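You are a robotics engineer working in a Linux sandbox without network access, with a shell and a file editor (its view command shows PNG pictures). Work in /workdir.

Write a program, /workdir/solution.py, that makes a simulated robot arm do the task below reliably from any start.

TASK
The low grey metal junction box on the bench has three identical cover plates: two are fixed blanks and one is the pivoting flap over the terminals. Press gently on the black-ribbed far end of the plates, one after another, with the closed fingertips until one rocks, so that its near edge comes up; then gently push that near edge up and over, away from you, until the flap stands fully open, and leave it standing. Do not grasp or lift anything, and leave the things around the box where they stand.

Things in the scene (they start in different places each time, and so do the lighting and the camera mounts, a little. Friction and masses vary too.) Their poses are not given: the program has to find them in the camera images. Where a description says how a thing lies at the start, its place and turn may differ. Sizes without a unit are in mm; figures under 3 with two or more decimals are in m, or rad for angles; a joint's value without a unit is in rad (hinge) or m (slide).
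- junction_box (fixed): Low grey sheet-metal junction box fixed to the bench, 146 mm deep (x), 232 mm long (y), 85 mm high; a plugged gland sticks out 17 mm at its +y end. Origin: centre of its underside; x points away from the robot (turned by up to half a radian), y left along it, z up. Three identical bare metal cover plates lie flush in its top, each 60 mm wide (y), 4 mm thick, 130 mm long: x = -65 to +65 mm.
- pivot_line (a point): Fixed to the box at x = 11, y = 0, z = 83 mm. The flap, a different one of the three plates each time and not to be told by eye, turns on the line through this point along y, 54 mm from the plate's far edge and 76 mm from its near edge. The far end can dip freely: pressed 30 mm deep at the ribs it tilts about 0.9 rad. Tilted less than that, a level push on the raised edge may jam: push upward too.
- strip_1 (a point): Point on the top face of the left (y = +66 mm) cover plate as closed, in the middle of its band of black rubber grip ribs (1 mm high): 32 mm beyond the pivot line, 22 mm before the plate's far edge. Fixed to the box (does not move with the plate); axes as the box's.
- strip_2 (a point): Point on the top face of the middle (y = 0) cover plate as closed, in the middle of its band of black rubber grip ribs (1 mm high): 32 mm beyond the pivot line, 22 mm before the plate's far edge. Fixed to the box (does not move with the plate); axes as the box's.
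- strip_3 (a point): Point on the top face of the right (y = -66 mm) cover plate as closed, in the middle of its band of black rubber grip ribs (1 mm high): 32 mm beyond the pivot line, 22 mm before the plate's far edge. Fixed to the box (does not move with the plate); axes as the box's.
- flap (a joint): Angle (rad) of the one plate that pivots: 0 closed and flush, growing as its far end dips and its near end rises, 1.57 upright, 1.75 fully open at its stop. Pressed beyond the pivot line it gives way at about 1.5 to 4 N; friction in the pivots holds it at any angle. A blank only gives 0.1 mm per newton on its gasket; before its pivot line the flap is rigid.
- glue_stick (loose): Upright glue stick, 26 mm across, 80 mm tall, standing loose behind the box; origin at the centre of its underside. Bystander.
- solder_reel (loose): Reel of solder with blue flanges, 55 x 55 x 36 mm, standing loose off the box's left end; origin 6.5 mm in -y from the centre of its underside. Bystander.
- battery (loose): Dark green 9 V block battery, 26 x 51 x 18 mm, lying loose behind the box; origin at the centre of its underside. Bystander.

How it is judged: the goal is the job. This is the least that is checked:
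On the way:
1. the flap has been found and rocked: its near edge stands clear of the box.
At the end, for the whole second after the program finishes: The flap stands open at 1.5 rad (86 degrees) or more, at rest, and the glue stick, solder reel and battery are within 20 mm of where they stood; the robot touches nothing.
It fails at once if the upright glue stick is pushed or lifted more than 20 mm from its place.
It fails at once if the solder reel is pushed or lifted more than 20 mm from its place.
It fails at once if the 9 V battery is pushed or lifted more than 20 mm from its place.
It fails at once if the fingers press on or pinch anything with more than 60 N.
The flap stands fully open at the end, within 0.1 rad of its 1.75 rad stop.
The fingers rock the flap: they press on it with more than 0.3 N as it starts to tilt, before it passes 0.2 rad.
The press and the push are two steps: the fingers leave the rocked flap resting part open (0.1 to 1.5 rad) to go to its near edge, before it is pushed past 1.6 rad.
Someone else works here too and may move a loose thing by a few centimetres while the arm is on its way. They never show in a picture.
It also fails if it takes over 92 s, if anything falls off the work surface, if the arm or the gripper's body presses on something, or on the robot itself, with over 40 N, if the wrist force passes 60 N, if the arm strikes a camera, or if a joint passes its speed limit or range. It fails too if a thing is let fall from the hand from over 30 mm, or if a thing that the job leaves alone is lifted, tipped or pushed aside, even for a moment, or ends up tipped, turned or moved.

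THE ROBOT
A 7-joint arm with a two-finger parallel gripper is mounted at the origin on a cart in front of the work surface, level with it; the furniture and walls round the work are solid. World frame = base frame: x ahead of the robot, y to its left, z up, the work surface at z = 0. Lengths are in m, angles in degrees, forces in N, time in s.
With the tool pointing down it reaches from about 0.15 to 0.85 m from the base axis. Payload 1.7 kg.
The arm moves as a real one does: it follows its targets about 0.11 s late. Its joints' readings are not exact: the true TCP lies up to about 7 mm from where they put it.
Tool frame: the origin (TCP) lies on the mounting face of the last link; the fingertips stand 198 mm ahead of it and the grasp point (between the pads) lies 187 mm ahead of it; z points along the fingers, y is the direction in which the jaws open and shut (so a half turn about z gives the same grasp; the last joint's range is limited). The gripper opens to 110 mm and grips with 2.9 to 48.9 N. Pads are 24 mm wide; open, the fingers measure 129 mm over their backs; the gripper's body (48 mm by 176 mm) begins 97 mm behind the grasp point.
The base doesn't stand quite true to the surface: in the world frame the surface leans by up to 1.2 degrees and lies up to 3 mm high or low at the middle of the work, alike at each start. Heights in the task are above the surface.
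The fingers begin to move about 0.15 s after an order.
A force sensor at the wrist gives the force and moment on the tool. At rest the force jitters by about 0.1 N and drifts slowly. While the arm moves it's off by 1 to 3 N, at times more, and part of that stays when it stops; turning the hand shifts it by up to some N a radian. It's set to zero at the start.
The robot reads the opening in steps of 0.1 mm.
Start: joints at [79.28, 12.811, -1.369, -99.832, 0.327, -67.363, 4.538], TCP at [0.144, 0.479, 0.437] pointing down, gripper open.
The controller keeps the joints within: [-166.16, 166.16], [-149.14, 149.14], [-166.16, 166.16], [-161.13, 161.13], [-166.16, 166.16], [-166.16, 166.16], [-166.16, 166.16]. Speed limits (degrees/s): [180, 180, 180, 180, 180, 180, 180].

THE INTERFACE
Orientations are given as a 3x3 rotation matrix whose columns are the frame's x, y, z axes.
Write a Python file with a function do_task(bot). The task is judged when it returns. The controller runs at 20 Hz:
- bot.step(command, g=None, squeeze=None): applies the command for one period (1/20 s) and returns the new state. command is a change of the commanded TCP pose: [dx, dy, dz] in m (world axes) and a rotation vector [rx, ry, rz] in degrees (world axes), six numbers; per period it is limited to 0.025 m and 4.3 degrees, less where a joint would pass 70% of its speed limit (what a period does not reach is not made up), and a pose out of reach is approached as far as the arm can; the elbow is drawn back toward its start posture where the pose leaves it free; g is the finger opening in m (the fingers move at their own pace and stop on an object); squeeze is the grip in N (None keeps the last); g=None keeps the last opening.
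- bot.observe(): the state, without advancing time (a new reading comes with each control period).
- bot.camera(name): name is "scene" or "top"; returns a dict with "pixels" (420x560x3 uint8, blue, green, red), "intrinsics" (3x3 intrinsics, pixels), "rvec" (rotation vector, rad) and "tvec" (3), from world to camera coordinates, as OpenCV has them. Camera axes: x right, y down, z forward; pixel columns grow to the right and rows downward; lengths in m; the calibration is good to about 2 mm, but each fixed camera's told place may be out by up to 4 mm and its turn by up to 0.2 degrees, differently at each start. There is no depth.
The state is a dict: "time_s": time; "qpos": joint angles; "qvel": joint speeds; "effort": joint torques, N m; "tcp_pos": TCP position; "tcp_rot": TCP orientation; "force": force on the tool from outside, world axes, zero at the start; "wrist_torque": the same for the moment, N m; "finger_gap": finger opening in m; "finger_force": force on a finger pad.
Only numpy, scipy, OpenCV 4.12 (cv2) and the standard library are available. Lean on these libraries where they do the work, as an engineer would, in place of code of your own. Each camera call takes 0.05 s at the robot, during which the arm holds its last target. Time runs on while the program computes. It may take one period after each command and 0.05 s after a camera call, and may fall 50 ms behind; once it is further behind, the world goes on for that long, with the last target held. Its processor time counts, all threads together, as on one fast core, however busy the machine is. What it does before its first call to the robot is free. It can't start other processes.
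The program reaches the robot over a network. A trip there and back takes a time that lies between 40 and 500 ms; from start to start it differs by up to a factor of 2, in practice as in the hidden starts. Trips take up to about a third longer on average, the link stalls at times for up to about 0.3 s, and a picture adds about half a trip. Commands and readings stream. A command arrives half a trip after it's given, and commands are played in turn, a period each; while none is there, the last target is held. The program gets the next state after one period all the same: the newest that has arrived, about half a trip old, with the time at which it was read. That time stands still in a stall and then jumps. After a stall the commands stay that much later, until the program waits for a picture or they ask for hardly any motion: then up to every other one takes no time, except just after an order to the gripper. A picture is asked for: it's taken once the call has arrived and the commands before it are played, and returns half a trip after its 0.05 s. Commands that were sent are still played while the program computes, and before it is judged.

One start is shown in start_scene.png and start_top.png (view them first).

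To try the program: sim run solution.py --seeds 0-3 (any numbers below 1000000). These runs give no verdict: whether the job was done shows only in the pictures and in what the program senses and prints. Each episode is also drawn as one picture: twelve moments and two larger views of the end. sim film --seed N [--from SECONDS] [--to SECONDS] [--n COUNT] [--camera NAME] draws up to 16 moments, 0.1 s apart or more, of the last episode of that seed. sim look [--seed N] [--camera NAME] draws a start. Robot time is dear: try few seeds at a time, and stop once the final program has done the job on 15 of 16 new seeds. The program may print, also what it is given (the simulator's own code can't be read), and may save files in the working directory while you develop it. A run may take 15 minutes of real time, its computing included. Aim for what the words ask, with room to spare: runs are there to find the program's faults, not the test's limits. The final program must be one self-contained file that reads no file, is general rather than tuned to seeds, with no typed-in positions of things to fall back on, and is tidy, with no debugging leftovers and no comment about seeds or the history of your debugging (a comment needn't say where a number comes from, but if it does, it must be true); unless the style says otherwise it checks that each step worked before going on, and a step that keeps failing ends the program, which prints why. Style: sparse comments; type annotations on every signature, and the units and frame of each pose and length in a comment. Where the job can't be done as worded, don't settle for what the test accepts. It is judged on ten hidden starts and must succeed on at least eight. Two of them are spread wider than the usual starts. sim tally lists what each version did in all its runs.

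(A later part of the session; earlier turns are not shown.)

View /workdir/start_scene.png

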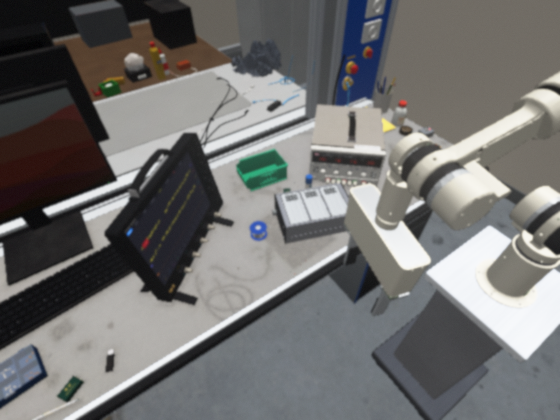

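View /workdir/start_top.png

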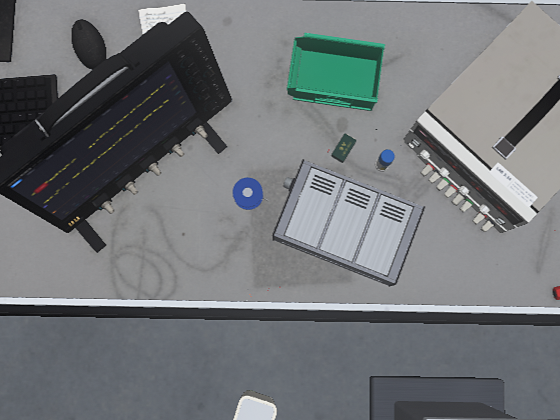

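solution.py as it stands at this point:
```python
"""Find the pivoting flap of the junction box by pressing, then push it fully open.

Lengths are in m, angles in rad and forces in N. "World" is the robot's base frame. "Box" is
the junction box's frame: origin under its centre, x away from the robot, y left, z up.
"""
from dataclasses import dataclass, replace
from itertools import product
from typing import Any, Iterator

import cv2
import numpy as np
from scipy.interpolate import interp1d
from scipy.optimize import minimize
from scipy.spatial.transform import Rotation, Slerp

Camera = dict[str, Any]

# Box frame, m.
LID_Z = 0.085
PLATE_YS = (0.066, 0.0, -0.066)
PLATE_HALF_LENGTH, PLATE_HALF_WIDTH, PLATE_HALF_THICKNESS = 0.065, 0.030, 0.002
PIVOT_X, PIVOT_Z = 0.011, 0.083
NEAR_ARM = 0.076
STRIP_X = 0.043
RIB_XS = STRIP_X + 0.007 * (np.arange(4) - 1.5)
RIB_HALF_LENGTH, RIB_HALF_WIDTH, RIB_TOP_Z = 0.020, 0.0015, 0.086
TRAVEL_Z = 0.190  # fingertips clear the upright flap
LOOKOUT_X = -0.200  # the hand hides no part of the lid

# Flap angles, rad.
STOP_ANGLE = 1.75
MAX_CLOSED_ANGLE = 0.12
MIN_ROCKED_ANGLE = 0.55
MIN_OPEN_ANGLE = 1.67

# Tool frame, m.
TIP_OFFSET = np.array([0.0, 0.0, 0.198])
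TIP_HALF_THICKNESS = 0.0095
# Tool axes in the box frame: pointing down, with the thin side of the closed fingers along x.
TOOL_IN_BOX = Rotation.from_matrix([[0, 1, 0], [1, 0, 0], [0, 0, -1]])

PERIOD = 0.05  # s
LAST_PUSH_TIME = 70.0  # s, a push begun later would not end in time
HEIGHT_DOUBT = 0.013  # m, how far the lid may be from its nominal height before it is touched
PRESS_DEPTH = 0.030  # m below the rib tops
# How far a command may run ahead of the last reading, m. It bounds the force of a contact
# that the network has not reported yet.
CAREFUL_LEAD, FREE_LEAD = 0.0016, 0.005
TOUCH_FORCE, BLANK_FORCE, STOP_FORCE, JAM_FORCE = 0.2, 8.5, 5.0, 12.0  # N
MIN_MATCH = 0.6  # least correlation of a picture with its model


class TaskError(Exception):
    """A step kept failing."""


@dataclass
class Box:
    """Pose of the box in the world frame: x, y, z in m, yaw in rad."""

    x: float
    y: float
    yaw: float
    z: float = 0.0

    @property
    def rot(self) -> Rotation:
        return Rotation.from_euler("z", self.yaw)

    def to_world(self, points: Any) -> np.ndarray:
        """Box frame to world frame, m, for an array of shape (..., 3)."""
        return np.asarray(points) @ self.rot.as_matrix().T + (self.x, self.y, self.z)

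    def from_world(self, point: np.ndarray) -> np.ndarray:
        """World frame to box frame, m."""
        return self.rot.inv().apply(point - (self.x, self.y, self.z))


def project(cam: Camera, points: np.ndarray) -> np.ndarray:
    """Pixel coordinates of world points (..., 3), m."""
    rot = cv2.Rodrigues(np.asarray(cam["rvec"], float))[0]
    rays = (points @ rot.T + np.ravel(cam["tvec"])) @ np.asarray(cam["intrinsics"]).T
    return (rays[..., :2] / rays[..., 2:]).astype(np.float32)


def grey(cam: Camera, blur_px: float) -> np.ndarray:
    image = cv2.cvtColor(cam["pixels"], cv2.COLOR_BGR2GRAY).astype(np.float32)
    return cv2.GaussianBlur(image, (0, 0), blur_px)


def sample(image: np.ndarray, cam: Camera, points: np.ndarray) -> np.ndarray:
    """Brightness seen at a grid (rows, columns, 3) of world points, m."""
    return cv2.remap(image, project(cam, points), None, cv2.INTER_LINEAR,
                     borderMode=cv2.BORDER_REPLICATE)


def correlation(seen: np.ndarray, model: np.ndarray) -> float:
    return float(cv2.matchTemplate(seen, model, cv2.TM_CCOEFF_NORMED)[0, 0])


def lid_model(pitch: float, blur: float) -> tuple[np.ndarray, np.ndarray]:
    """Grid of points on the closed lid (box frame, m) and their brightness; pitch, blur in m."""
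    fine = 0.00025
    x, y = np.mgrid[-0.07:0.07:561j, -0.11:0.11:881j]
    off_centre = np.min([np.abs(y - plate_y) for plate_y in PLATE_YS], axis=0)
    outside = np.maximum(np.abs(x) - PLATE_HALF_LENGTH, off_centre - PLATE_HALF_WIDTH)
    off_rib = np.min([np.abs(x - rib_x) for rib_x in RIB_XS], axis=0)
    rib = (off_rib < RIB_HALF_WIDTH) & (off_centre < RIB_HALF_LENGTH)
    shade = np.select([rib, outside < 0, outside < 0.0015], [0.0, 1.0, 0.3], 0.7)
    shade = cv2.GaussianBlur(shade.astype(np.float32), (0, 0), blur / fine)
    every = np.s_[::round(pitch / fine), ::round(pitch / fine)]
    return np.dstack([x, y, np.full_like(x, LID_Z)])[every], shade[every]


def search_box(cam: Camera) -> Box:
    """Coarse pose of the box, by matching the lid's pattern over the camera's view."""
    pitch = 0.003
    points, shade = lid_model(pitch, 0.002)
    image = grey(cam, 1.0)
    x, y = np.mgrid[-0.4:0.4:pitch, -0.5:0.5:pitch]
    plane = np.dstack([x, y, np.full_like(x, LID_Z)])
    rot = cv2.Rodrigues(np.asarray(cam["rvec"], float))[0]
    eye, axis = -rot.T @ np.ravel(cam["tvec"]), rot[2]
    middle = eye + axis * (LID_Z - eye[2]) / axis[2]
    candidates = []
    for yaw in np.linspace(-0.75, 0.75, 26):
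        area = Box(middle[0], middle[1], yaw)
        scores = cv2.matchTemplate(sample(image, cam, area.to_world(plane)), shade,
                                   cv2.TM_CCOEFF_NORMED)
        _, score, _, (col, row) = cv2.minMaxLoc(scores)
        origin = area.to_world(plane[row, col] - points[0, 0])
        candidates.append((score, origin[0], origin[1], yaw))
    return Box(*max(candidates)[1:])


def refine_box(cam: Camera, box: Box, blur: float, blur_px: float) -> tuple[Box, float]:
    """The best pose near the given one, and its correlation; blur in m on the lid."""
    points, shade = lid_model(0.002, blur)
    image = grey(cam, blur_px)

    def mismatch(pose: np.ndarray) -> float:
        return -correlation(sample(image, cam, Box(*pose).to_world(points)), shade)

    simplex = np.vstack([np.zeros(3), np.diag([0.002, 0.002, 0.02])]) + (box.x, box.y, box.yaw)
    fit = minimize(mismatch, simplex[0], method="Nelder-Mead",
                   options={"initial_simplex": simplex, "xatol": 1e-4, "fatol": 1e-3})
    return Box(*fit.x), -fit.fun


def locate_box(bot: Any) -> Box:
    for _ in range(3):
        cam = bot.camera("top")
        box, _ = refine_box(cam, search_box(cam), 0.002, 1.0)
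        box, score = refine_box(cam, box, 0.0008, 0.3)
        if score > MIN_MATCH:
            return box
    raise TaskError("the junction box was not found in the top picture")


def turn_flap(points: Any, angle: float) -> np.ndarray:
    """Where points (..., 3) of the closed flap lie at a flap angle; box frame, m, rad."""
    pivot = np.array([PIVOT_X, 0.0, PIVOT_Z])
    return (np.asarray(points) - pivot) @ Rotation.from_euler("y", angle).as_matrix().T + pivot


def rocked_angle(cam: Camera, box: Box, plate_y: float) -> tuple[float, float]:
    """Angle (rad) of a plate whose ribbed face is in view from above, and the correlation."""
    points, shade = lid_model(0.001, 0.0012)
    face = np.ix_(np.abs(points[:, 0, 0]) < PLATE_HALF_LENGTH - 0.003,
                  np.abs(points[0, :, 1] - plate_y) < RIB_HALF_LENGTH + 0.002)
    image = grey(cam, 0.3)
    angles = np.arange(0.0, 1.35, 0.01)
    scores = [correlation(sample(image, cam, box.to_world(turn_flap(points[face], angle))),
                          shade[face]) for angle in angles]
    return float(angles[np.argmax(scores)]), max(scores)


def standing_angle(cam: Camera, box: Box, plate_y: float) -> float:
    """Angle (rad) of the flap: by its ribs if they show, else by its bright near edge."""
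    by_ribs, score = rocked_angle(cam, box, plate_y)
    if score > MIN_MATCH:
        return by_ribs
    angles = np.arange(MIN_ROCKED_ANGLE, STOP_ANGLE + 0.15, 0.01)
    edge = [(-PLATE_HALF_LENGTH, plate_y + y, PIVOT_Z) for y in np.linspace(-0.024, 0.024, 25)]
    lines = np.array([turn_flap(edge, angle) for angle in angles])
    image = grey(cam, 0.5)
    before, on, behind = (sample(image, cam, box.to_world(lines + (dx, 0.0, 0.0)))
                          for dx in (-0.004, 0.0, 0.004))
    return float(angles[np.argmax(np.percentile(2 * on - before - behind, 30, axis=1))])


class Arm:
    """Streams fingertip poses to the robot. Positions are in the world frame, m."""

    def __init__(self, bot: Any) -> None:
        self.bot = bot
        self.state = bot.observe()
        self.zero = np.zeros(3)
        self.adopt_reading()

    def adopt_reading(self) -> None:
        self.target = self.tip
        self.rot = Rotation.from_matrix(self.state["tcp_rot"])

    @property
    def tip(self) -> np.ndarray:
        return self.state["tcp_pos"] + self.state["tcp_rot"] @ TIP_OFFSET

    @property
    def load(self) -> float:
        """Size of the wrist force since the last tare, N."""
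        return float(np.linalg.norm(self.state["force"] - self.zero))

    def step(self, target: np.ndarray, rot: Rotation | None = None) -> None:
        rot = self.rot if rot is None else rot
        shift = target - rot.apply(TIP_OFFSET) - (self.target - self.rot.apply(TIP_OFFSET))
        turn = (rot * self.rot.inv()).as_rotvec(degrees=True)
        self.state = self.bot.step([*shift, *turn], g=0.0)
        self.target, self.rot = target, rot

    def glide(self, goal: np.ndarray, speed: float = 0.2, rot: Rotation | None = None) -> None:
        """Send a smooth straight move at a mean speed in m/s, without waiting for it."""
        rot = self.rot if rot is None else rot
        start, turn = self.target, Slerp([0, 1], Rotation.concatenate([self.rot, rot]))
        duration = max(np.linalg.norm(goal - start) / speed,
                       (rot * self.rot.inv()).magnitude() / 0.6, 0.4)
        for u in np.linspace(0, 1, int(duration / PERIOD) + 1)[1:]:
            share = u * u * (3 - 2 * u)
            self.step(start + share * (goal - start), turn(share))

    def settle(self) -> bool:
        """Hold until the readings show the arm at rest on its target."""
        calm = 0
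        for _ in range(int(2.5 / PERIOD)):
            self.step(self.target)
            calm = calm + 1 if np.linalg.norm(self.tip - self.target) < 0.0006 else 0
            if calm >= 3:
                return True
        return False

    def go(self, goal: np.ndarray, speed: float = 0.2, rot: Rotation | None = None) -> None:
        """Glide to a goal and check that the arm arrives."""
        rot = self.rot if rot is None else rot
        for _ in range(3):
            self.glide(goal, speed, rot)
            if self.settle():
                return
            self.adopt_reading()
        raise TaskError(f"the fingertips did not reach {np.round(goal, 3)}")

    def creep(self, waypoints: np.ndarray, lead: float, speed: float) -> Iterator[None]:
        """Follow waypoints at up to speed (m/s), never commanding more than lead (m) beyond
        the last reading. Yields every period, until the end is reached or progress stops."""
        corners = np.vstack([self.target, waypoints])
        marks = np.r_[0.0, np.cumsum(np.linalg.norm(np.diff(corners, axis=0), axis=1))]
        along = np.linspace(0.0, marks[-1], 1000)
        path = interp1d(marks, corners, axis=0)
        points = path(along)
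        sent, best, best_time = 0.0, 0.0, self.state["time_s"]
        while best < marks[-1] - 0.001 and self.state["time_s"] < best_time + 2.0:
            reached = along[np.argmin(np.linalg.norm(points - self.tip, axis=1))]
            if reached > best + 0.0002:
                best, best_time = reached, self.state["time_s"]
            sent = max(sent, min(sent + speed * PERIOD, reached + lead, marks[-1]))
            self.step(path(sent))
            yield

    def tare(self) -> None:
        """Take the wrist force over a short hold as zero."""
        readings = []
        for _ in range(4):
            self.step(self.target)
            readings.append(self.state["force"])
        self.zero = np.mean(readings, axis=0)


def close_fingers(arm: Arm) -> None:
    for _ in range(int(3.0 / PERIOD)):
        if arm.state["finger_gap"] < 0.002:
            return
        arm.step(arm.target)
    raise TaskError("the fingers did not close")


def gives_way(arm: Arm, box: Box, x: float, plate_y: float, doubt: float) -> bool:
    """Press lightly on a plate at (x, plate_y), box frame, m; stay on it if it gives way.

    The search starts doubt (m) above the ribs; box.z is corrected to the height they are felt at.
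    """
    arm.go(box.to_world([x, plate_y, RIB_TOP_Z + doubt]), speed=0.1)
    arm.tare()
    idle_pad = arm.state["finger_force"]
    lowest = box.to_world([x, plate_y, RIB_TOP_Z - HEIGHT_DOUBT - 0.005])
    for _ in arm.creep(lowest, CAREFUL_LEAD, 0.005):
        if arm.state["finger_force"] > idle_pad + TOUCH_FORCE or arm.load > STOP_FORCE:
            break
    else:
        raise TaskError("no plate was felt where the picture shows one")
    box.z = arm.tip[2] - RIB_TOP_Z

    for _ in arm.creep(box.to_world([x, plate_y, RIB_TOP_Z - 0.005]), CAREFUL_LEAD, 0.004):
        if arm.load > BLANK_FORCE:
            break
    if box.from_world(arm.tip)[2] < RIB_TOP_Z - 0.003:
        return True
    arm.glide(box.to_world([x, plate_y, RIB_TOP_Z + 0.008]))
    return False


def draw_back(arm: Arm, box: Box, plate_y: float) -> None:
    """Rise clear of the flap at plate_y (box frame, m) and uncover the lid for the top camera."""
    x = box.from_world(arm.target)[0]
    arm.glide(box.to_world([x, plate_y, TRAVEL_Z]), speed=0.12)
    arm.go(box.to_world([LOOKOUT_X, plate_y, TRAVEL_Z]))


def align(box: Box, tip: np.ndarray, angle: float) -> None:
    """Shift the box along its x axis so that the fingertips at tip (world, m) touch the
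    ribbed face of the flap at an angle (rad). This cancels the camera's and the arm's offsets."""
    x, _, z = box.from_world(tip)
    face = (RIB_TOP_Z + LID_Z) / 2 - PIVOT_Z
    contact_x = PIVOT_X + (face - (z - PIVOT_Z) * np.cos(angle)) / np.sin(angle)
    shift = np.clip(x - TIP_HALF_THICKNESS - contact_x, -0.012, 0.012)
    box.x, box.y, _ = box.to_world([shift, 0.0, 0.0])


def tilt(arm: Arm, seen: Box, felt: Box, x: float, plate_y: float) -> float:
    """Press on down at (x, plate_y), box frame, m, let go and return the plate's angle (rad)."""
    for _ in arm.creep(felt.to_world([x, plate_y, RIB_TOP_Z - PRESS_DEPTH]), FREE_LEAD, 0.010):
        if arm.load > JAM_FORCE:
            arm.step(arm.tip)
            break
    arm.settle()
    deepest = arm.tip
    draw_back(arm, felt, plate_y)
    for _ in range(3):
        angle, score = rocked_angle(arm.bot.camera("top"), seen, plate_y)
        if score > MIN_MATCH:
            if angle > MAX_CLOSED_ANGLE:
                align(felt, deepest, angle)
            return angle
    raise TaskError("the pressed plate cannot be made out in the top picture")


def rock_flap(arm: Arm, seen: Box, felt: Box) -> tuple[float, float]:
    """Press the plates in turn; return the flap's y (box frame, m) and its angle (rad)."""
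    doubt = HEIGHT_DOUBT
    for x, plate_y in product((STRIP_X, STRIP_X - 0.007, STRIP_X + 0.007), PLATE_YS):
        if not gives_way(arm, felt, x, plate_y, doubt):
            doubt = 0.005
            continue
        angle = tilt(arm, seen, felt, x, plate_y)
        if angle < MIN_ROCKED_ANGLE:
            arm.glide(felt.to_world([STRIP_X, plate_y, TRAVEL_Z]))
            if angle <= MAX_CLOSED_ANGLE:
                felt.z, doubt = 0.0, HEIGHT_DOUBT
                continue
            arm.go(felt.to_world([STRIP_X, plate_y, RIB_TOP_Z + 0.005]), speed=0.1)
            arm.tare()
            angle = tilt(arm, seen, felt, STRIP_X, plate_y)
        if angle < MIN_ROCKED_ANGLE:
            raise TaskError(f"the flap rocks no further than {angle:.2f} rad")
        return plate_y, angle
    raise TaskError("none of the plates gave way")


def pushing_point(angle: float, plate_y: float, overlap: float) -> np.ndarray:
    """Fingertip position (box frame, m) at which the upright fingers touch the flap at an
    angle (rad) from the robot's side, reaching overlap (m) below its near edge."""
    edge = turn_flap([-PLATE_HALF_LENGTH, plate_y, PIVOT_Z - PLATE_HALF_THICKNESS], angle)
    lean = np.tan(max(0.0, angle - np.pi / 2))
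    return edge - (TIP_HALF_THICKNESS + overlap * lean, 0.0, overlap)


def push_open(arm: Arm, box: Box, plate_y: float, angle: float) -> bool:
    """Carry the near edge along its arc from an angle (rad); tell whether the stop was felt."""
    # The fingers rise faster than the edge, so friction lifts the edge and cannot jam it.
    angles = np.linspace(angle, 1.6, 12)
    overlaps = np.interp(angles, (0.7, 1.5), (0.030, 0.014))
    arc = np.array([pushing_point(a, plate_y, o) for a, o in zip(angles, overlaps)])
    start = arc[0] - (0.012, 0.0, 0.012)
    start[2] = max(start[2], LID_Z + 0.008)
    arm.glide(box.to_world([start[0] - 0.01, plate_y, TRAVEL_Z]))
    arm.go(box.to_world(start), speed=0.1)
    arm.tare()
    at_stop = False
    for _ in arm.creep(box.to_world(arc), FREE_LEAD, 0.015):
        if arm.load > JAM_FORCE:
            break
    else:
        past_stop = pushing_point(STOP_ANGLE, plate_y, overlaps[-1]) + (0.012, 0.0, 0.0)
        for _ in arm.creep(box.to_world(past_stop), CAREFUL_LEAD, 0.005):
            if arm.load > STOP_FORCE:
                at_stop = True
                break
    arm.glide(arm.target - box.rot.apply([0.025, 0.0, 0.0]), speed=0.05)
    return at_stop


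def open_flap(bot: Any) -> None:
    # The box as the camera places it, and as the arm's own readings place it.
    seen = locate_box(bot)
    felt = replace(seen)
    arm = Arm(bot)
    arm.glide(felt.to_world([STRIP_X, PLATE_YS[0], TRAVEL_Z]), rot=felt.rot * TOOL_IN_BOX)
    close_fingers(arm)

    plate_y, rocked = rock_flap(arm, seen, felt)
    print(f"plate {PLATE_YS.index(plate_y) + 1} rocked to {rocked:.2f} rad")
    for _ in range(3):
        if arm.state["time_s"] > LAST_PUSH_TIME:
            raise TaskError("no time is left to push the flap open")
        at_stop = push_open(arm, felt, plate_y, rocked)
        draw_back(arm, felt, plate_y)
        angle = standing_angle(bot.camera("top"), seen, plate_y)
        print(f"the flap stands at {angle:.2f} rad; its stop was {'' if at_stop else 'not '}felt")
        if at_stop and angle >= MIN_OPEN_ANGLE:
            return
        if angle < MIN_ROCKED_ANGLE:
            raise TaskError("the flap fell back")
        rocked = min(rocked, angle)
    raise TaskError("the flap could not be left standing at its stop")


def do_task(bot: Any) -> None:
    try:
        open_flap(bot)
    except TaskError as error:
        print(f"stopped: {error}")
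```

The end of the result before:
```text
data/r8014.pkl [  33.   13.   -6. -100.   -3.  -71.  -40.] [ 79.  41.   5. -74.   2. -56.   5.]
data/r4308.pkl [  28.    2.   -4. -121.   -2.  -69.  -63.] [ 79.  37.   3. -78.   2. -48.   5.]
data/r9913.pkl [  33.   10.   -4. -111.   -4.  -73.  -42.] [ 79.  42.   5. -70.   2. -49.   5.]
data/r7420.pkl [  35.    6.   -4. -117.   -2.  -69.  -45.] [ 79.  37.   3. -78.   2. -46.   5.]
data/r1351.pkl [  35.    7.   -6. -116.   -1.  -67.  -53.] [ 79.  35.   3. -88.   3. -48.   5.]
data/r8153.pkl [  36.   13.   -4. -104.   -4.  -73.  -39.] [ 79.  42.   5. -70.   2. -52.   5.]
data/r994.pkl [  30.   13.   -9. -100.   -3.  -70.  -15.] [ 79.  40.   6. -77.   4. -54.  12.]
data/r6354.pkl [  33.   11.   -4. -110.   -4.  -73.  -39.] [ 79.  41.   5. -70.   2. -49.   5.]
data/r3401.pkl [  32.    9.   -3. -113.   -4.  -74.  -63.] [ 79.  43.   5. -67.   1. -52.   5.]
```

```bash
cd /workdir; sed -i 's/np.linspace(-0.75, 0.75, 26)/np.linspace(-1.3, 1.3, 41)/' solution.py
mk(){ cat solution.py hook.py > $1; cat >> $1; }
mk f1.py <<'E'
def replace(b):
    p=b.to_world([0.008,0,0]); return Box(p[0],p[1],b.yaw)
E
mk f2.py <<'E'
def replace(b):
    p=b.to_world([-0.011,0,0]); return Box(p[0],p[1],b.yaw)
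E
mk f3.py <<'E'
_t=tilt; _p=push_open; _n=[0,0]
def tilt(*a):
    global PRESS_DEPTH
    PRESS_DEPTH=0.030 if _n[0] else 0.010; _n[0]+=1
    r=_t(*a); print('tilt',r); return r
def push_open(arm,box,py,angle):
    _n[1]+=1
    if _n[1]==1:
        p=box.to_world([-0.025,0,0]); box=Box(p[0],p[1],box.yaw,box.z)
    return _p(arm,box,py,angle)
E
sim run f1.py --seeds 13; sim run f2.py --seeds 11; sim run f3.py --seeds 11
```

```text
seed 13: ran (58.92 s, 0.54 s of it while the program computed)
  peaks (forces smoothed over 0.04 s; joint_speed as a share of its limit): {'wrist_N': 18.22, 'joint_speed': 0.19}
  printed:
    box [ 0.5037  0.3795 -0.0059] -0.19 shift -12.0
    plate 2 rocked to 0.75 rad
    stop dx -3.2 Fstop 7.9 Farc 1.8 flapF 1.5370058389089536
    the flap stands at 1.74 rad; its stop was felt
    key 8153
seed 13 drawn, picture: /workdir/pics/film_16_13.png
1 run
seed 11: ran (36.71 s, 0.7 s of it while the program computed)
  peaks (forces smoothed over 0.04 s; joint_speed as a share of its limit): {'wrist_N': 6.91, 'joint_speed': 0.19}
  printed:
    box [ 0.5022  0.3146 -0.0057] -0.25 shift 12.0
    plate 1 rocked to 1.34 rad
    stop dx 3.2 Fstop 7.3 Farc 2.0 flapF 5.333728566662046
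    the flap stands at 1.75 rad; its stop was felt
    key 8014
seed 11 drawn, picture: /workdir/pics/film_17_11.png
1 run
seed 11: ran (66.63 s, 1.05 s of it while the program computed)
  peaks (forces smoothed over 0.04 s; joint_speed as a share of its limit): {'wrist_N': 7.07, 'joint_speed': 0.19}
  printed:
    box [ 0.5129  0.3119 -0.0057] -0.25 shift 3.0
    tilt 0.47000000000000003
    box [ 0.5158  0.3111 -0.0057] -0.25 shift -0.8
    tilt 0.93
    plate 1 rocked to 0.93 rad
    stop dx 12.1 Fstop 3.5 Farc 3.5 flapF 2.577287829699344
    the flap stands at 1.53 rad; its stop was not felt
    stop dx 2.1 Fstop 7.1 Farc 1.3 flapF 2.577287829699344
    the flap stands at 1.75 rad; its stop was felt
    key 8014
seed 11 drawn, picture: /workdir/pics/film_18_11.png
1 run
```

```bash
cd /workdir; sed -i 's/-0.012, 0.012)/-0.018, 0.018)/' solution.py; python3 - <<'E'
s=open('/workdir/solution.py').read()
s=s.replace('''        print(f"the flap stands at {angle:.2f} rad; its stop was {'' if at_stop else 'not '}felt")''','''        print(f"the flap stands at {angle:.2f} rad; stop felt: {at_stop}")''')
s=s.replace('''rot: Rotation | None = None) -> None:
        rot = self.rot if rot is None else rot
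        shift''','''rot: Rotation | None = None) -> None:
        """Command the closed fingertips to a target (m) and rotation, world frame, for a period."""
        rot = self.rot if rot is None else rot
        shift''')
s=s.replace("Glide to a goal and check","Glide to a goal at a mean speed in m/s and check")
s=s.replace("def rock_flap(arm: Arm, seen","def rock_flap(arm: Arm, seen")
s=s.replace('''angle: float) -> bool:
    """Carry the near edge along its arc from an angle (rad); tell whether the stop was felt."""''','''angle: float) -> bool:
    """Carry the near edge of the flap at plate_y (box frame, m) along its arc from an angle
    (rad), and tell whether the stop was felt."""''')
s=s.replace('''"""Angle (rad) of a plate whose ribbed face is in view from above, and the correlation."""''','''"""Angle (rad) of the plate at plate_y (box frame, m) by its ribs, and the correlation."""''')
s=s.replace('''"""Angle (rad) of the flap: by its ribs if they show, else by its bright near edge."""''','''"""Angle (rad) of the flap at plate_y (box frame, m): by its ribs if they show, else by its
    bright near edge."""''')
open('/workdir/solution.py','w').write(s)
E
cat solution.py; awk 'length>100' solution.py; sim run solution.py --seeds 100-107
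```

```text
"""Find the pivoting flap of the junction box by pressing, then push it fully open.

Lengths are in m, angles in rad and forces in N. "World" is the robot's base frame. "Box" is
the junction box's frame: origin under its centre, x away from the robot, y left, z up.
"""
from dataclasses import dataclass, replace
from itertools import product
from typing import Any, Iterator

import cv2
import numpy as np
from scipy.interpolate import interp1d
from scipy.optimize import minimize
from scipy.spatial.transform import Rotation, Slerp

Camera = dict[str, Any]

# Box frame, m.
LID_Z = 0.085
PLATE_YS = (0.066, 0.0, -0.066)
PLATE_HALF_LENGTH, PLATE_HALF_WIDTH, PLATE_HALF_THICKNESS = 0.065, 0.030, 0.002
PIVOT_X, PIVOT_Z = 0.011, 0.083
NEAR_ARM = 0.076
STRIP_X = 0.043
RIB_XS = STRIP_X + 0.007 * (np.arange(4) - 1.5)
RIB_HALF_LENGTH, RIB_HALF_WIDTH, RIB_TOP_Z = 0.020, 0.0015, 0.086
TRAVEL_Z = 0.190  # fingertips clear the upright flap
LOOKOUT_X = -0.200  # the hand hides no part of the lid

# Flap angles, rad.
STOP_ANGLE = 1.75
MAX_CLOSED_ANGLE = 0.12
MIN_ROCKED_ANGLE = 0.55
MIN_OPEN_ANGLE = 1.67

# Tool frame, m.
TIP_OFFSET = np.array([0.0, 0.0, 0.198])
TIP_HALF_THICKNESS = 0.0095
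# Tool axes in the box frame: pointing down, with the thin side of the closed fingers along x.
TOOL_IN_BOX = Rotation.from_matrix([[0, 1, 0], [1, 0, 0], [0, 0, -1]])

PERIOD = 0.05  # s
LAST_PUSH_TIME = 70.0  # s, a push begun later would not end in time
HEIGHT_DOUBT = 0.013  # m, how far the lid may be from its nominal height before it is touched
PRESS_DEPTH = 0.030  # m below the rib tops
# How far a command may run ahead of the last reading, m. It bounds the force of a contact
# that the network has not reported yet.
CAREFUL_LEAD, FREE_LEAD = 0.0016, 0.005
TOUCH_FORCE, BLANK_FORCE, STOP_FORCE, JAM_FORCE = 0.2, 8.5, 5.0, 12.0  # N
MIN_MATCH = 0.6  # least correlation of a picture with its model


class TaskError(Exception):
    """A step kept failing."""


@dataclass
class Box:
    """Pose of the box in the world frame: x, y, z in m, yaw in rad."""

    x: float
    y: float
    yaw: float
    z: float = 0.0

    @property
    def rot(self) -> Rotation:
        return Rotation.from_euler("z", self.yaw)

    def to_world(self, points: Any) -> np.ndarray:
        """Box frame to world frame, m, for an array of shape (..., 3)."""
        return np.asarray(points) @ self.rot.as_matrix().T + (self.x, self.y, self.z)

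    def from_world(self, point: np.ndarray) -> np.ndarray:
        """World frame to box frame, m."""
        return self.rot.inv().apply(point - (self.x, self.y, self.z))


def project(cam: Camera, points: np.ndarray) -> np.ndarray:
    """Pixel coordinates of world points (..., 3), m."""
    rot = cv2.Rodrigues(np.asarray(cam["rvec"], float))[0]
    rays = (points @ rot.T + np.ravel(cam["tvec"])) @ np.asarray(cam["intrinsics"]).T
    return (rays[..., :2] / rays[..., 2:]).astype(np.float32)


def grey(cam: Camera, blur_px: float) -> np.ndarray:
    image = cv2.cvtColor(cam["pixels"], cv2.COLOR_BGR2GRAY).astype(np.float32)
    return cv2.GaussianBlur(image, (0, 0), blur_px)


def sample(image: np.ndarray, cam: Camera, points: np.ndarray) -> np.ndarray:
    """Brightness seen at a grid (rows, columns, 3) of world points, m."""
    return cv2.remap(image, project(cam, points), None, cv2.INTER_LINEAR,
                     borderMode=cv2.BORDER_REPLICATE)


def correlation(seen: np.ndarray, model: np.ndarray) -> float:
    return float(cv2.matchTemplate(seen, model, cv2.TM_CCOEFF_NORMED)[0, 0])


def lid_model(pitch: float, blur: float) -> tuple[np.ndarray, np.ndarray]:
    """Grid of points on the closed lid (box frame, m) and their brightness; pitch, blur in m."""
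    fine = 0.00025
    x, y = np.mgrid[-0.07:0.07:561j, -0.11:0.11:881j]
    off_centre = np.min([np.abs(y - plate_y) for plate_y in PLATE_YS], axis=0)
    outside = np.maximum(np.abs(x) - PLATE_HALF_LENGTH, off_centre - PLATE_HALF_WIDTH)
    off_rib = np.min([np.abs(x - rib_x) for rib_x in RIB_XS], axis=0)
    rib = (off_rib < RIB_HALF_WIDTH) & (off_centre < RIB_HALF_LENGTH)
    shade = np.select([rib, outside < 0, outside < 0.0015], [0.0, 1.0, 0.3], 0.7)
    shade = cv2.GaussianBlur(shade.astype(np.float32), (0, 0), blur / fine)
    every = np.s_[::round(pitch / fine), ::round(pitch / fine)]
    return np.dstack([x, y, np.full_like(x, LID_Z)])[every], shade[every]


def search_box(cam: Camera) -> Box:
    """Coarse pose of the box, by matching the lid's pattern over the camera's view."""
    pitch = 0.003
    points, shade = lid_model(pitch, 0.002)
    image = grey(cam, 1.0)
    x, y = np.mgrid[-0.4:0.4:pitch, -0.5:0.5:pitch]
    plane = np.dstack([x, y, np.full_like(x, LID_Z)])
    rot = cv2.Rodrigues(np.asarray(cam["rvec"], float))[0]
    eye, axis = -rot.T @ np.ravel(cam["tvec"]), rot[2]
    middle = eye + axis * (LID_Z - eye[2]) / axis[2]
    candidates = []
    for yaw in np.linspace(-1.3, 1.3, 41):
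        area = Box(middle[0], middle[1], yaw)
        scores = cv2.matchTemplate(sample(image, cam, area.to_world(plane)), shade,
                                   cv2.TM_CCOEFF_NORMED)
        _, score, _, (col, row) = cv2.minMaxLoc(scores)
        origin = area.to_world(plane[row, col] - points[0, 0])
        candidates.append((score, origin[0], origin[1], yaw))
    return Box(*max(candidates)[1:])


def refine_box(cam: Camera, box: Box, blur: float, blur_px: float) -> tuple[Box, float]:
    """The best pose near the given one, and its correlation; blur in m on the lid."""
    points, shade = lid_model(0.002, blur)
    image = grey(cam, blur_px)

    def mismatch(pose: np.ndarray) -> float:
        return -correlation(sample(image, cam, Box(*pose).to_world(points)), shade)

    simplex = np.vstack([np.zeros(3), np.diag([0.002, 0.002, 0.02])]) + (box.x, box.y, box.yaw)
    fit = minimize(mismatch, simplex[0], method="Nelder-Mead",
                   options={"initial_simplex": simplex, "xatol": 1e-4, "fatol": 1e-3})
    return Box(*fit.x), -fit.fun


def locate_box(bot: Any) -> Box:
    for _ in range(3):
        cam = bot.camera("top")
        box, _ = refine_box(cam, search_box(cam), 0.002, 1.0)
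        box, score = refine_box(cam, box, 0.0008, 0.3)
        if score > MIN_MATCH:
            return box
    raise TaskError("the junction box was not found in the top picture")


def turn_flap(points: Any, angle: float) -> np.ndarray:
    """Where points (..., 3) of the closed flap lie at a flap angle; box frame, m, rad."""
    pivot = np.array([PIVOT_X, 0.0, PIVOT_Z])
    return (np.asarray(points) - pivot) @ Rotation.from_euler("y", angle).as_matrix().T + pivot


def rocked_angle(cam: Camera, box: Box, plate_y: float) -> tuple[float, float]:
    """Angle (rad) of the plate at plate_y (box frame, m) by its ribs, and the correlation."""
    points, shade = lid_model(0.001, 0.0012)
    face = np.ix_(np.abs(points[:, 0, 0]) < PLATE_HALF_LENGTH - 0.003,
                  np.abs(points[0, :, 1] - plate_y) < RIB_HALF_LENGTH + 0.002)
    image = grey(cam, 0.3)
    angles = np.arange(0.0, 1.35, 0.01)
    scores = [correlation(sample(image, cam, box.to_world(turn_flap(points[face], angle))),
                          shade[face]) for angle in angles]
    return float(angles[np.argmax(scores)]), max(scores)


def standing_angle(cam: Camera, box: Box, plate_y: float) -> float:
    """Angle (rad) of the flap at plate_y (box frame, m): by its ribs if they show, else by its
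    bright near edge."""
    by_ribs, score = rocked_angle(cam, box, plate_y)
    if score > MIN_MATCH:
        return by_ribs
    angles = np.arange(MIN_ROCKED_ANGLE, STOP_ANGLE + 0.15, 0.01)
    edge = [(-PLATE_HALF_LENGTH, plate_y + y, PIVOT_Z) for y in np.linspace(-0.024, 0.024, 25)]
    lines = np.array([turn_flap(edge, angle) for angle in angles])
    image = grey(cam, 0.5)
    before, on, behind = (sample(image, cam, box.to_world(lines + (dx, 0.0, 0.0)))
                          for dx in (-0.004, 0.0, 0.004))
    return float(angles[np.argmax(np.percentile(2 * on - before - behind, 30, axis=1))])


class Arm:
    """Streams fingertip poses to the robot. Positions are in the world frame, m."""

    def __init__(self, bot: Any) -> None:
        self.bot = bot
        self.state = bot.observe()
        self.zero = np.zeros(3)
        self.adopt_reading()

    def adopt_reading(self) -> None:
        self.target = self.tip
        self.rot = Rotation.from_matrix(self.state["tcp_rot"])

    @property
    def tip(self) -> np.ndarray:
        return self.state["tcp_pos"] + self.state["tcp_rot"] @ TIP_OFFSET

    @property
    def load(self) -> float:
        """Size of the wrist force since the last tare, N."""
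        return float(np.linalg.norm(self.state["force"] - self.zero))

    def step(self, target: np.ndarray, rot: Rotation | None = None) -> None:
        """Command the closed fingertips to a target (m) and rotation, world frame, for a period."""
        rot = self.rot if rot is None else rot
        shift = target - rot.apply(TIP_OFFSET) - (self.target - self.rot.apply(TIP_OFFSET))
        turn = (rot * self.rot.inv()).as_rotvec(degrees=True)
        self.state = self.bot.step([*shift, *turn], g=0.0)
        self.target, self.rot = target, rot

    def glide(self, goal: np.ndarray, speed: float = 0.2, rot: Rotation | None = None) -> None:
        """Send a smooth straight move at a mean speed in m/s, without waiting for it."""
        rot = self.rot if rot is None else rot
        start, turn = self.target, Slerp([0, 1], Rotation.concatenate([self.rot, rot]))
        duration = max(np.linalg.norm(goal - start) / speed,
                       (rot * self.rot.inv()).magnitude() / 0.6, 0.4)
        for u in np.linspace(0, 1, int(duration / PERIOD) + 1)[1:]:
            share = u * u * (3 - 2 * u)
            self.step(start + share * (goal - start), turn(share))

    def settle(self) -> bool:
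        """Hold until the readings show the arm at rest on its target."""
        calm = 0
        for _ in range(int(2.5 / PERIOD)):
            self.step(self.target)
            calm = calm + 1 if np.linalg.norm(self.tip - self.target) < 0.0006 else 0
            if calm >= 3:
                return True
        return False

    def go(self, goal: np.ndarray, speed: float = 0.2, rot: Rotation | None = None) -> None:
        """Glide to a goal at a mean speed in m/s and check that the arm arrives."""
        rot = self.rot if rot is None else rot
        for _ in range(3):
            self.glide(goal, speed, rot)
            if self.settle():
                return
            self.adopt_reading()
        raise TaskError(f"the fingertips did not reach {np.round(goal, 3)}")

    def creep(self, waypoints: np.ndarray, lead: float, speed: float) -> Iterator[None]:
        """Follow waypoints at up to speed (m/s), never commanding more than lead (m) beyond
        the last reading. Yields every period, until the end is reached or progress stops."""
        corners = np.vstack([self.target, waypoints])
        marks = np.r_[0.0, np.cumsum(np.linalg.norm(np.diff(corners, axis=0), axis=1))]
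        along = np.linspace(0.0, marks[-1], 1000)
        path = interp1d(marks, corners, axis=0)
        points = path(along)
        sent, best, best_time = 0.0, 0.0, self.state["time_s"]
        while best < marks[-1] - 0.001 and self.state["time_s"] < best_time + 2.0:
            reached = along[np.argmin(np.linalg.norm(points - self.tip, axis=1))]
            if reached > best + 0.0002:
                best, best_time = reached, self.state["time_s"]
            sent = max(sent, min(sent + speed * PERIOD, reached + lead, marks[-1]))
            self.step(path(sent))
            yield

    def tare(self) -> None:
        """Take the wrist force over a short hold as zero."""
        readings = []
        for _ in range(4):
            self.step(self.target)
            readings.append(self.state["force"])
        self.zero = np.mean(readings, axis=0)


def close_fingers(arm: Arm) -> None:
    for _ in range(int(3.0 / PERIOD)):
        if arm.state["finger_gap"] < 0.002:
            return
        arm.step(arm.target)
    raise TaskError("the fingers did not close")


def gives_way(arm: Arm, box: Box, x: float, plate_y: float, doubt: float) -> bool:
    """Press lightly on a plate at (x, plate_y), box frame, m; stay on it if it gives way.

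    The search starts doubt (m) above the ribs; box.z is corrected to the height they are felt at.
    """
    arm.go(box.to_world([x, plate_y, RIB_TOP_Z + doubt]), speed=0.1)
    arm.tare()
    idle_pad = arm.state["finger_force"]
    lowest = box.to_world([x, plate_y, RIB_TOP_Z - HEIGHT_DOUBT - 0.005])
    for _ in arm.creep(lowest, CAREFUL_LEAD, 0.005):
        if arm.state["finger_force"] > idle_pad + TOUCH_FORCE or arm.load > STOP_FORCE:
            break
    else:
        raise TaskError("no plate was felt where the picture shows one")
    box.z = arm.tip[2] - RIB_TOP_Z

    for _ in arm.creep(box.to_world([x, plate_y, RIB_TOP_Z - 0.005]), CAREFUL_LEAD, 0.004):
        if arm.load > BLANK_FORCE:
            break
    if box.from_world(arm.tip)[2] < RIB_TOP_Z - 0.003:
        return True
    arm.glide(box.to_world([x, plate_y, RIB_TOP_Z + 0.008]))
    return False


def draw_back(arm: Arm, box: Box, plate_y: float) -> None:
    """Rise clear of the flap at plate_y (box frame, m) and uncover the lid for the top camera."""
    x = box.from_world(arm.target)[0]
    arm.glide(box.to_world([x, plate_y, TRAVEL_Z]), speed=0.12)
    arm.go(box.to_world([LOOKOUT_X, plate_y, TRAVEL_Z]))


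def align(box: Box, tip: np.ndarray, angle: float) -> None:
    """Shift the box along its x axis so that the fingertips at tip (world, m) touch the
    ribbed face of the flap at an angle (rad). This cancels the camera's and the arm's offsets."""
    x, _, z = box.from_world(tip)
    face = (RIB_TOP_Z + LID_Z) / 2 - PIVOT_Z
    contact_x = PIVOT_X + (face - (z - PIVOT_Z) * np.cos(angle)) / np.sin(angle)
    shift = np.clip(x - TIP_HALF_THICKNESS - contact_x, -0.018, 0.018)
    box.x, box.y, _ = box.to_world([shift, 0.0, 0.0])


def tilt(arm: Arm, seen: Box, felt: Box, x: float, plate_y: float) -> float:
    """Press on down at (x, plate_y), box frame, m, let go and return the plate's angle (rad)."""
    for _ in arm.creep(felt.to_world([x, plate_y, RIB_TOP_Z - PRESS_DEPTH]), FREE_LEAD, 0.010):
        if arm.load > JAM_FORCE:
            arm.step(arm.tip)
            break
    arm.settle()
    deepest = arm.tip
    draw_back(arm, felt, plate_y)
    for _ in range(3):
        angle, score = rocked_angle(arm.bot.camera("top"), seen, plate_y)
        if score > MIN_MATCH:
            if angle > MAX_CLOSED_ANGLE:
                align(felt, deepest, angle)
            return angle
    raise TaskError("the pressed plate cannot be made out in the top picture")


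def rock_flap(arm: Arm, seen: Box, felt: Box) -> tuple[float, float]:
    """Press the plates in turn; return the flap's y (box frame, m) and its angle (rad)."""
    doubt = HEIGHT_DOUBT
    for x, plate_y in product((STRIP_X, STRIP_X - 0.007, STRIP_X + 0.007), PLATE_YS):
        if not gives_way(arm, felt, x, plate_y, doubt):
            doubt = 0.005
            continue
        angle = tilt(arm, seen, felt, x, plate_y)
        if angle < MIN_ROCKED_ANGLE:
            arm.glide(felt.to_world([STRIP_X, plate_y, TRAVEL_Z]))
            if angle <= MAX_CLOSED_ANGLE:
                felt.z, doubt = 0.0, HEIGHT_DOUBT
                continue
            arm.go(felt.to_world([STRIP_X, plate_y, RIB_TOP_Z + 0.005]), speed=0.1)
            arm.tare()
            angle = tilt(arm, seen, felt, STRIP_X, plate_y)
        if angle < MIN_ROCKED_ANGLE:
            raise TaskError(f"the flap rocks no further than {angle:.2f} rad")
        return plate_y, angle
    raise TaskError("none of the plates gave way")


def pushing_point(angle: float, plate_y: float, overlap: float) -> np.ndarray:
    """Fingertip position (box frame, m) at which the upright fingers touch the flap at an
    angle (rad) from the robot's side, reaching overlap (m) below its near edge."""
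    edge = turn_flap([-PLATE_HALF_LENGTH, plate_y, PIVOT_Z - PLATE_HALF_THICKNESS], angle)
    lean = np.tan(max(0.0, angle - np.pi / 2))
    return edge - (TIP_HALF_THICKNESS + overlap * lean, 0.0, overlap)


def push_open(arm: Arm, box: Box, plate_y: float, angle: float) -> bool:
    """Carry the near edge of the flap at plate_y (box frame, m) along its arc from an angle
    (rad), and tell whether the stop was felt."""
    # The fingers rise faster than the edge, so friction lifts the edge and cannot jam it.
    angles = np.linspace(angle, 1.6, 12)
    overlaps = np.interp(angles, (0.7, 1.5), (0.030, 0.014))
    arc = np.array([pushing_point(a, plate_y, o) for a, o in zip(angles, overlaps)])
    start = arc[0] - (0.012, 0.0, 0.012)
    start[2] = max(start[2], LID_Z + 0.008)
    arm.glide(box.to_world([start[0] - 0.01, plate_y, TRAVEL_Z]))
    arm.go(box.to_world(start), speed=0.1)
    arm.tare()
    at_stop = False
    for _ in arm.creep(box.to_world(arc), FREE_LEAD, 0.015):
        if arm.load > JAM_FORCE:
            break
    else:
        past_stop = pushing_point(STOP_ANGLE, plate_y, overlaps[-1]) + (0.012, 0.0, 0.0)
        for _ in arm.creep(box.to_world(past_stop), CAREFUL_LEAD, 0.005):
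            if arm.load > STOP_FORCE:
                at_stop = True
                break
    arm.glide(arm.target - box.rot.apply([0.025, 0.0, 0.0]), speed=0.05)
    return at_stop


def open_flap(bot: Any) -> None:
    # The box as the camera places it, and as the arm's own readings place it.
    seen = locate_box(bot)
    felt = replace(seen)
    arm = Arm(bot)
    arm.glide(felt.to_world([STRIP_X, PLATE_YS[0], TRAVEL_Z]), rot=felt.rot * TOOL_IN_BOX)
    close_fingers(arm)

    plate_y, rocked = rock_flap(arm, seen, felt)
    print(f"plate {PLATE_YS.index(plate_y) + 1} rocked to {rocked:.2f} rad")
    for _ in range(3):
        if arm.state["time_s"] > LAST_PUSH_TIME:
            raise TaskError("no time is left to push the flap open")
        at_stop = push_open(arm, felt, plate_y, rocked)
        draw_back(arm, felt, plate_y)
        angle = standing_angle(bot.camera("top"), seen, plate_y)
        print(f"the flap stands at {angle:.2f} rad; stop felt: {at_stop}")
        if at_stop and angle >= MIN_OPEN_ANGLE:
            return
        if angle < MIN_ROCKED_ANGLE:
            raise TaskError("the flap fell back")
        rocked = min(rocked, angle)
    raise TaskError("the flap could not be left standing at its stop")


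def do_task(bot: Any) -> None:
    try:
        open_flap(bot)
    except TaskError as error:
        print(f"stopped: {error}")
seed 100: ran (38.23 s, 0.78 s of it while the program computed)
  peaks (forces smoothed over 0.04 s; joint_speed as a share of its limit): {'wrist_N': 6.34, 'joint_speed': 0.16}
  printed:
    plate 1 rocked to 0.85 rad
    the flap stands at 1.75 rad; stop felt: True
seed 101: ran (42.13 s, 0.5 s of it while the program computed)
  peaks (forces smoothed over 0.04 s; joint_speed as a share of its limit): {'wrist_N': 12.37, 'joint_speed': 0.24}
  printed:
    plate 2 rocked to 0.87 rad
    the flap stands at 1.74 rad; stop felt: True
seed 102: ran (49.97 s, 0.48 s of it while the program computed)
  peaks (forces smoothed over 0.04 s; joint_speed as a share of its limit): {'wrist_N': 11.58, 'joint_speed': 0.25}
  printed:
    plate 3 rocked to 0.77 rad
    the flap stands at 1.74 rad; stop felt: True
seed 103: ran (46.09 s, 0.54 s of it while the program computed)
  peaks (forces smoothed over 0.04 s; joint_speed as a share of its limit): {'wrist_N': 11.55, 'joint_speed': 0.19}
  printed:
    plate 2 rocked to 0.90 rad
    the flap stands at 1.74 rad; stop felt: True
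seed 104: ran (53.12 s, 0.46 s of it while the program computed)
  peaks (forces smoothed over 0.04 s; joint_speed as a share of its limit): {'wrist_N': 13.9, 'joint_speed': 0.21}
  printed:
    plate 3 rocked to 0.97 rad
    the flap stands at 1.75 rad; stop felt: True
seed 105: ran (37.11 s, 0.66 s of it while the program computed)
  peaks (forces smoothed over 0.04 s; joint_speed as a share of its limit): {'wrist_N': 6.39, 'joint_speed': 0.19}
  printed:
    plate 1 rocked to 0.83 rad
    the flap stands at 1.75 rad; stop felt: True
seed 106: ran (48.18 s, 0.42 s of it while the program computed)
  peaks (forces smoothed over 0.04 s; joint_speed as a share of its limit): {'wrist_N': 13.04, 'joint_speed': 0.21}
  printed:
    plate 3 rocked to 0.88 rad
    the flap stands at 1.74 rad; stop felt: True
seed 107: ran (41.34 s, 0.62 s of it while the program computed)
  peaks (forces smoothed over 0.04 s; joint_speed as a share of its limit): {'wrist_N': 12.64, 'joint_speed': 0.37}
  printed:
    plate 2 rocked to 0.94 rad
    the flap stands at 1.74 rad; stop felt: True
seed 100 drawn, picture: /workdir/pics/film_26_100.png
seed 101 drawn, picture: /workdir/pics/film_26_101.png
seed 102 drawn, picture: /workdir/pics/film_26_102.png
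seed 103 drawn, picture: /workdir/pics/film_26_103.png
seed 104 drawn, picture: /workdir/pics/film_26_104.png
seed 105 drawn, picture: /workdir/pics/film_26_105.png
seed 106 drawn, picture: /workdir/pics/film_26_106.png
seed 107 drawn, picture: /workdir/pics/film_26_107.png
8 run
```

```bash
cd /workdir; sed -i '/^NEAR_ARM/d' solution.py; sim run solution.py --seeds 108-115; sim tally; python3 -c "
import cv2,glob,numpy as np
a=[cv2.imread(glob.glob(f'pics/film_*_{s}.png')[0])[675+100:675+370,190:550] for s in range(100,116)]
cv2.imwrite('v.png',np.vstack([np.hstack(a[i:i+4]) for i in range(0,16,4)]))"
```

View /workdir/v.png

```text
seed 108: ran (43.82 s, 0.66 s of it while the program computed)
  peaks (forces smoothed over 0.04 s; joint_speed as a share of its limit): {'wrist_N': 11.65, 'joint_speed': 0.19}
  printed:
    plate 2 rocked to 0.85 rad
    the flap stands at 1.75 rad; stop felt: True
seed 109: ran (47.8 s, 0.54 s of it while the program computed)
  peaks (forces smoothed over 0.04 s; joint_speed as a share of its limit): {'wrist_N': 12.1, 'joint_speed': 0.19}
  printed:
    plate 2 rocked to 0.81 rad
    the flap stands at 1.75 rad; stop felt: True
seed 110: ran (44.78 s, 0.62 s of it while the program computed)
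  peaks (forces smoothed over 0.04 s; joint_speed as a share of its limit): {'wrist_N': 13.73, 'joint_speed': 0.22}
  printed:
    plate 3 rocked to 1.02 rad
    the flap stands at 1.75 rad; stop felt: True
seed 111: ran (45.62 s, 0.53 s of it while the program computed)
  peaks (forces smoothed over 0.04 s; joint_speed as a share of its limit): {'wrist_N': 13.63, 'joint_speed': 0.32}
  printed:
    plate 2 rocked to 0.91 rad
    the flap stands at 1.73 rad; stop felt: True
seed 112: ran (49.5 s, 0.49 s of it while the program computed)
  peaks (forces smoothed over 0.04 s; joint_speed as a share of its limit): {'wrist_N': 12.15, 'joint_speed': 0.2}
  printed:
    plate 3 rocked to 0.86 rad
    the flap stands at 1.74 rad; stop felt: True
seed 113: ran (43.68 s, 0.49 s of it while the program computed)
  peaks (forces smoothed over 0.04 s; joint_speed as a share of its limit): {'wrist_N': 7.68, 'joint_speed': 0.27}
  printed:
    plate 1 rocked to 0.81 rad
    the flap stands at 1.74 rad; stop felt: True
seed 114: ran (39.56 s, 0.51 s of it while the program computed)
  peaks (forces smoothed over 0.04 s; joint_speed as a share of its limit): {'wrist_N': 6.66, 'joint_speed': 0.16}
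  printed:
    plate 1 rocked to 0.95 rad
    the flap stands at 1.75 rad; stop felt: True
seed 115: ran (42.33 s, 0.59 s of it while the program computed)
  peaks (forces smoothed over 0.04 s; joint_speed as a share of its limit): {'wrist_N': 12.78, 'joint_speed': 0.3}
  printed:
    plate 2 rocked to 0.90 rad
    the flap stands at 1.74 rad; stop felt: True
seed 108 drawn, picture: /workdir/pics/film_34_108.png
seed 109 drawn, picture: /workdir/pics/film_34_109.png
seed 110 drawn, picture: /workdir/pics/film_34_110.png
seed 111 drawn, picture: /workdir/pics/film_34_111.png
seed 112 drawn, picture: /workdir/pics/film_34_112.png
seed 113 drawn, picture: /workdir/pics/film_34_113.png
seed 114 drawn, picture: /workdir/pics/film_34_114.png
seed 115 drawn, picture: /workdir/pics/film_34_115.png
8 run
version 1, probe.py: 2 runs, on seeds 0-1; peak wrist force 0 N, highest fall 0 mm, largest shift of a thing to be left alone 0 mm
version 2, exp1.py: 1 runs, on seeds 0; peak wrist force 2 N, highest fall 0 mm, largest shift of a thing to be left alone 0 mm
version 3, dev.py: 3 runs, on seeds 0-2; peak wrist force 14 N, highest fall 0 mm, largest shift of a thing to be left alone 0 mm
version 4, dev.py: 3 runs, on seeds 0-2; peak wrist force 14 N, highest fall 0 mm, largest shift of a thing to be left alone 0 mm
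version 5, dev.py: 6 runs, on seeds 10-15; peak wrist force 13 N, highest fall 0 mm, largest shift of a thing to be left alone 0 mm
version 6, f1.py: 1 runs, on seeds 13; peak wrist force 18 N, highest fall 0 mm, largest shift of a thing to be left alone 0 mm
version 7, f2.py: 1 runs, on seeds 11; peak wrist force 7 N, highest fall 0 mm, largest shift of a thing to be left alone 0 mm
version 8, f3.py: 1 runs, on seeds 11; peak wrist force 7 N, highest fall 0 mm, largest shift of a thing to be left alone 0 mm
version 9, solution.py: 8 runs, on seeds 100-107; peak wrist force 14 N, highest fall 0 mm, largest shift of a thing to be left alone 0 mm
version 10, solution.py as it stands: 8 runs, on seeds 108-115; peak wrist force 14 N, highest fall 0 mm, largest shift of a thing to be left alone 0 mm
```

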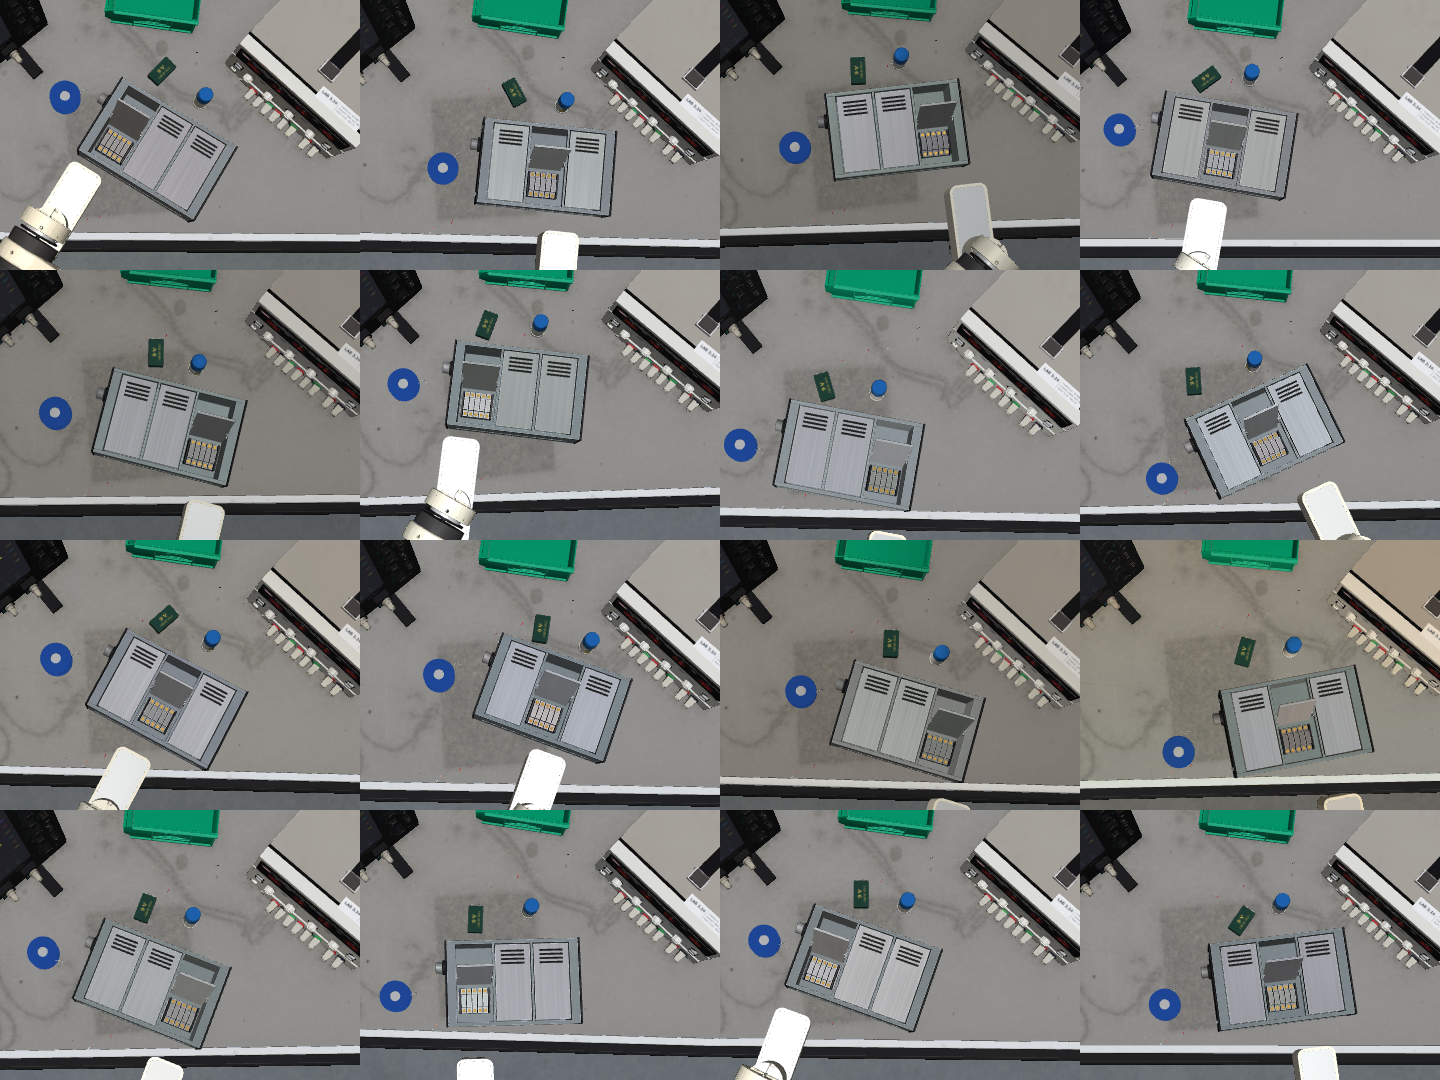

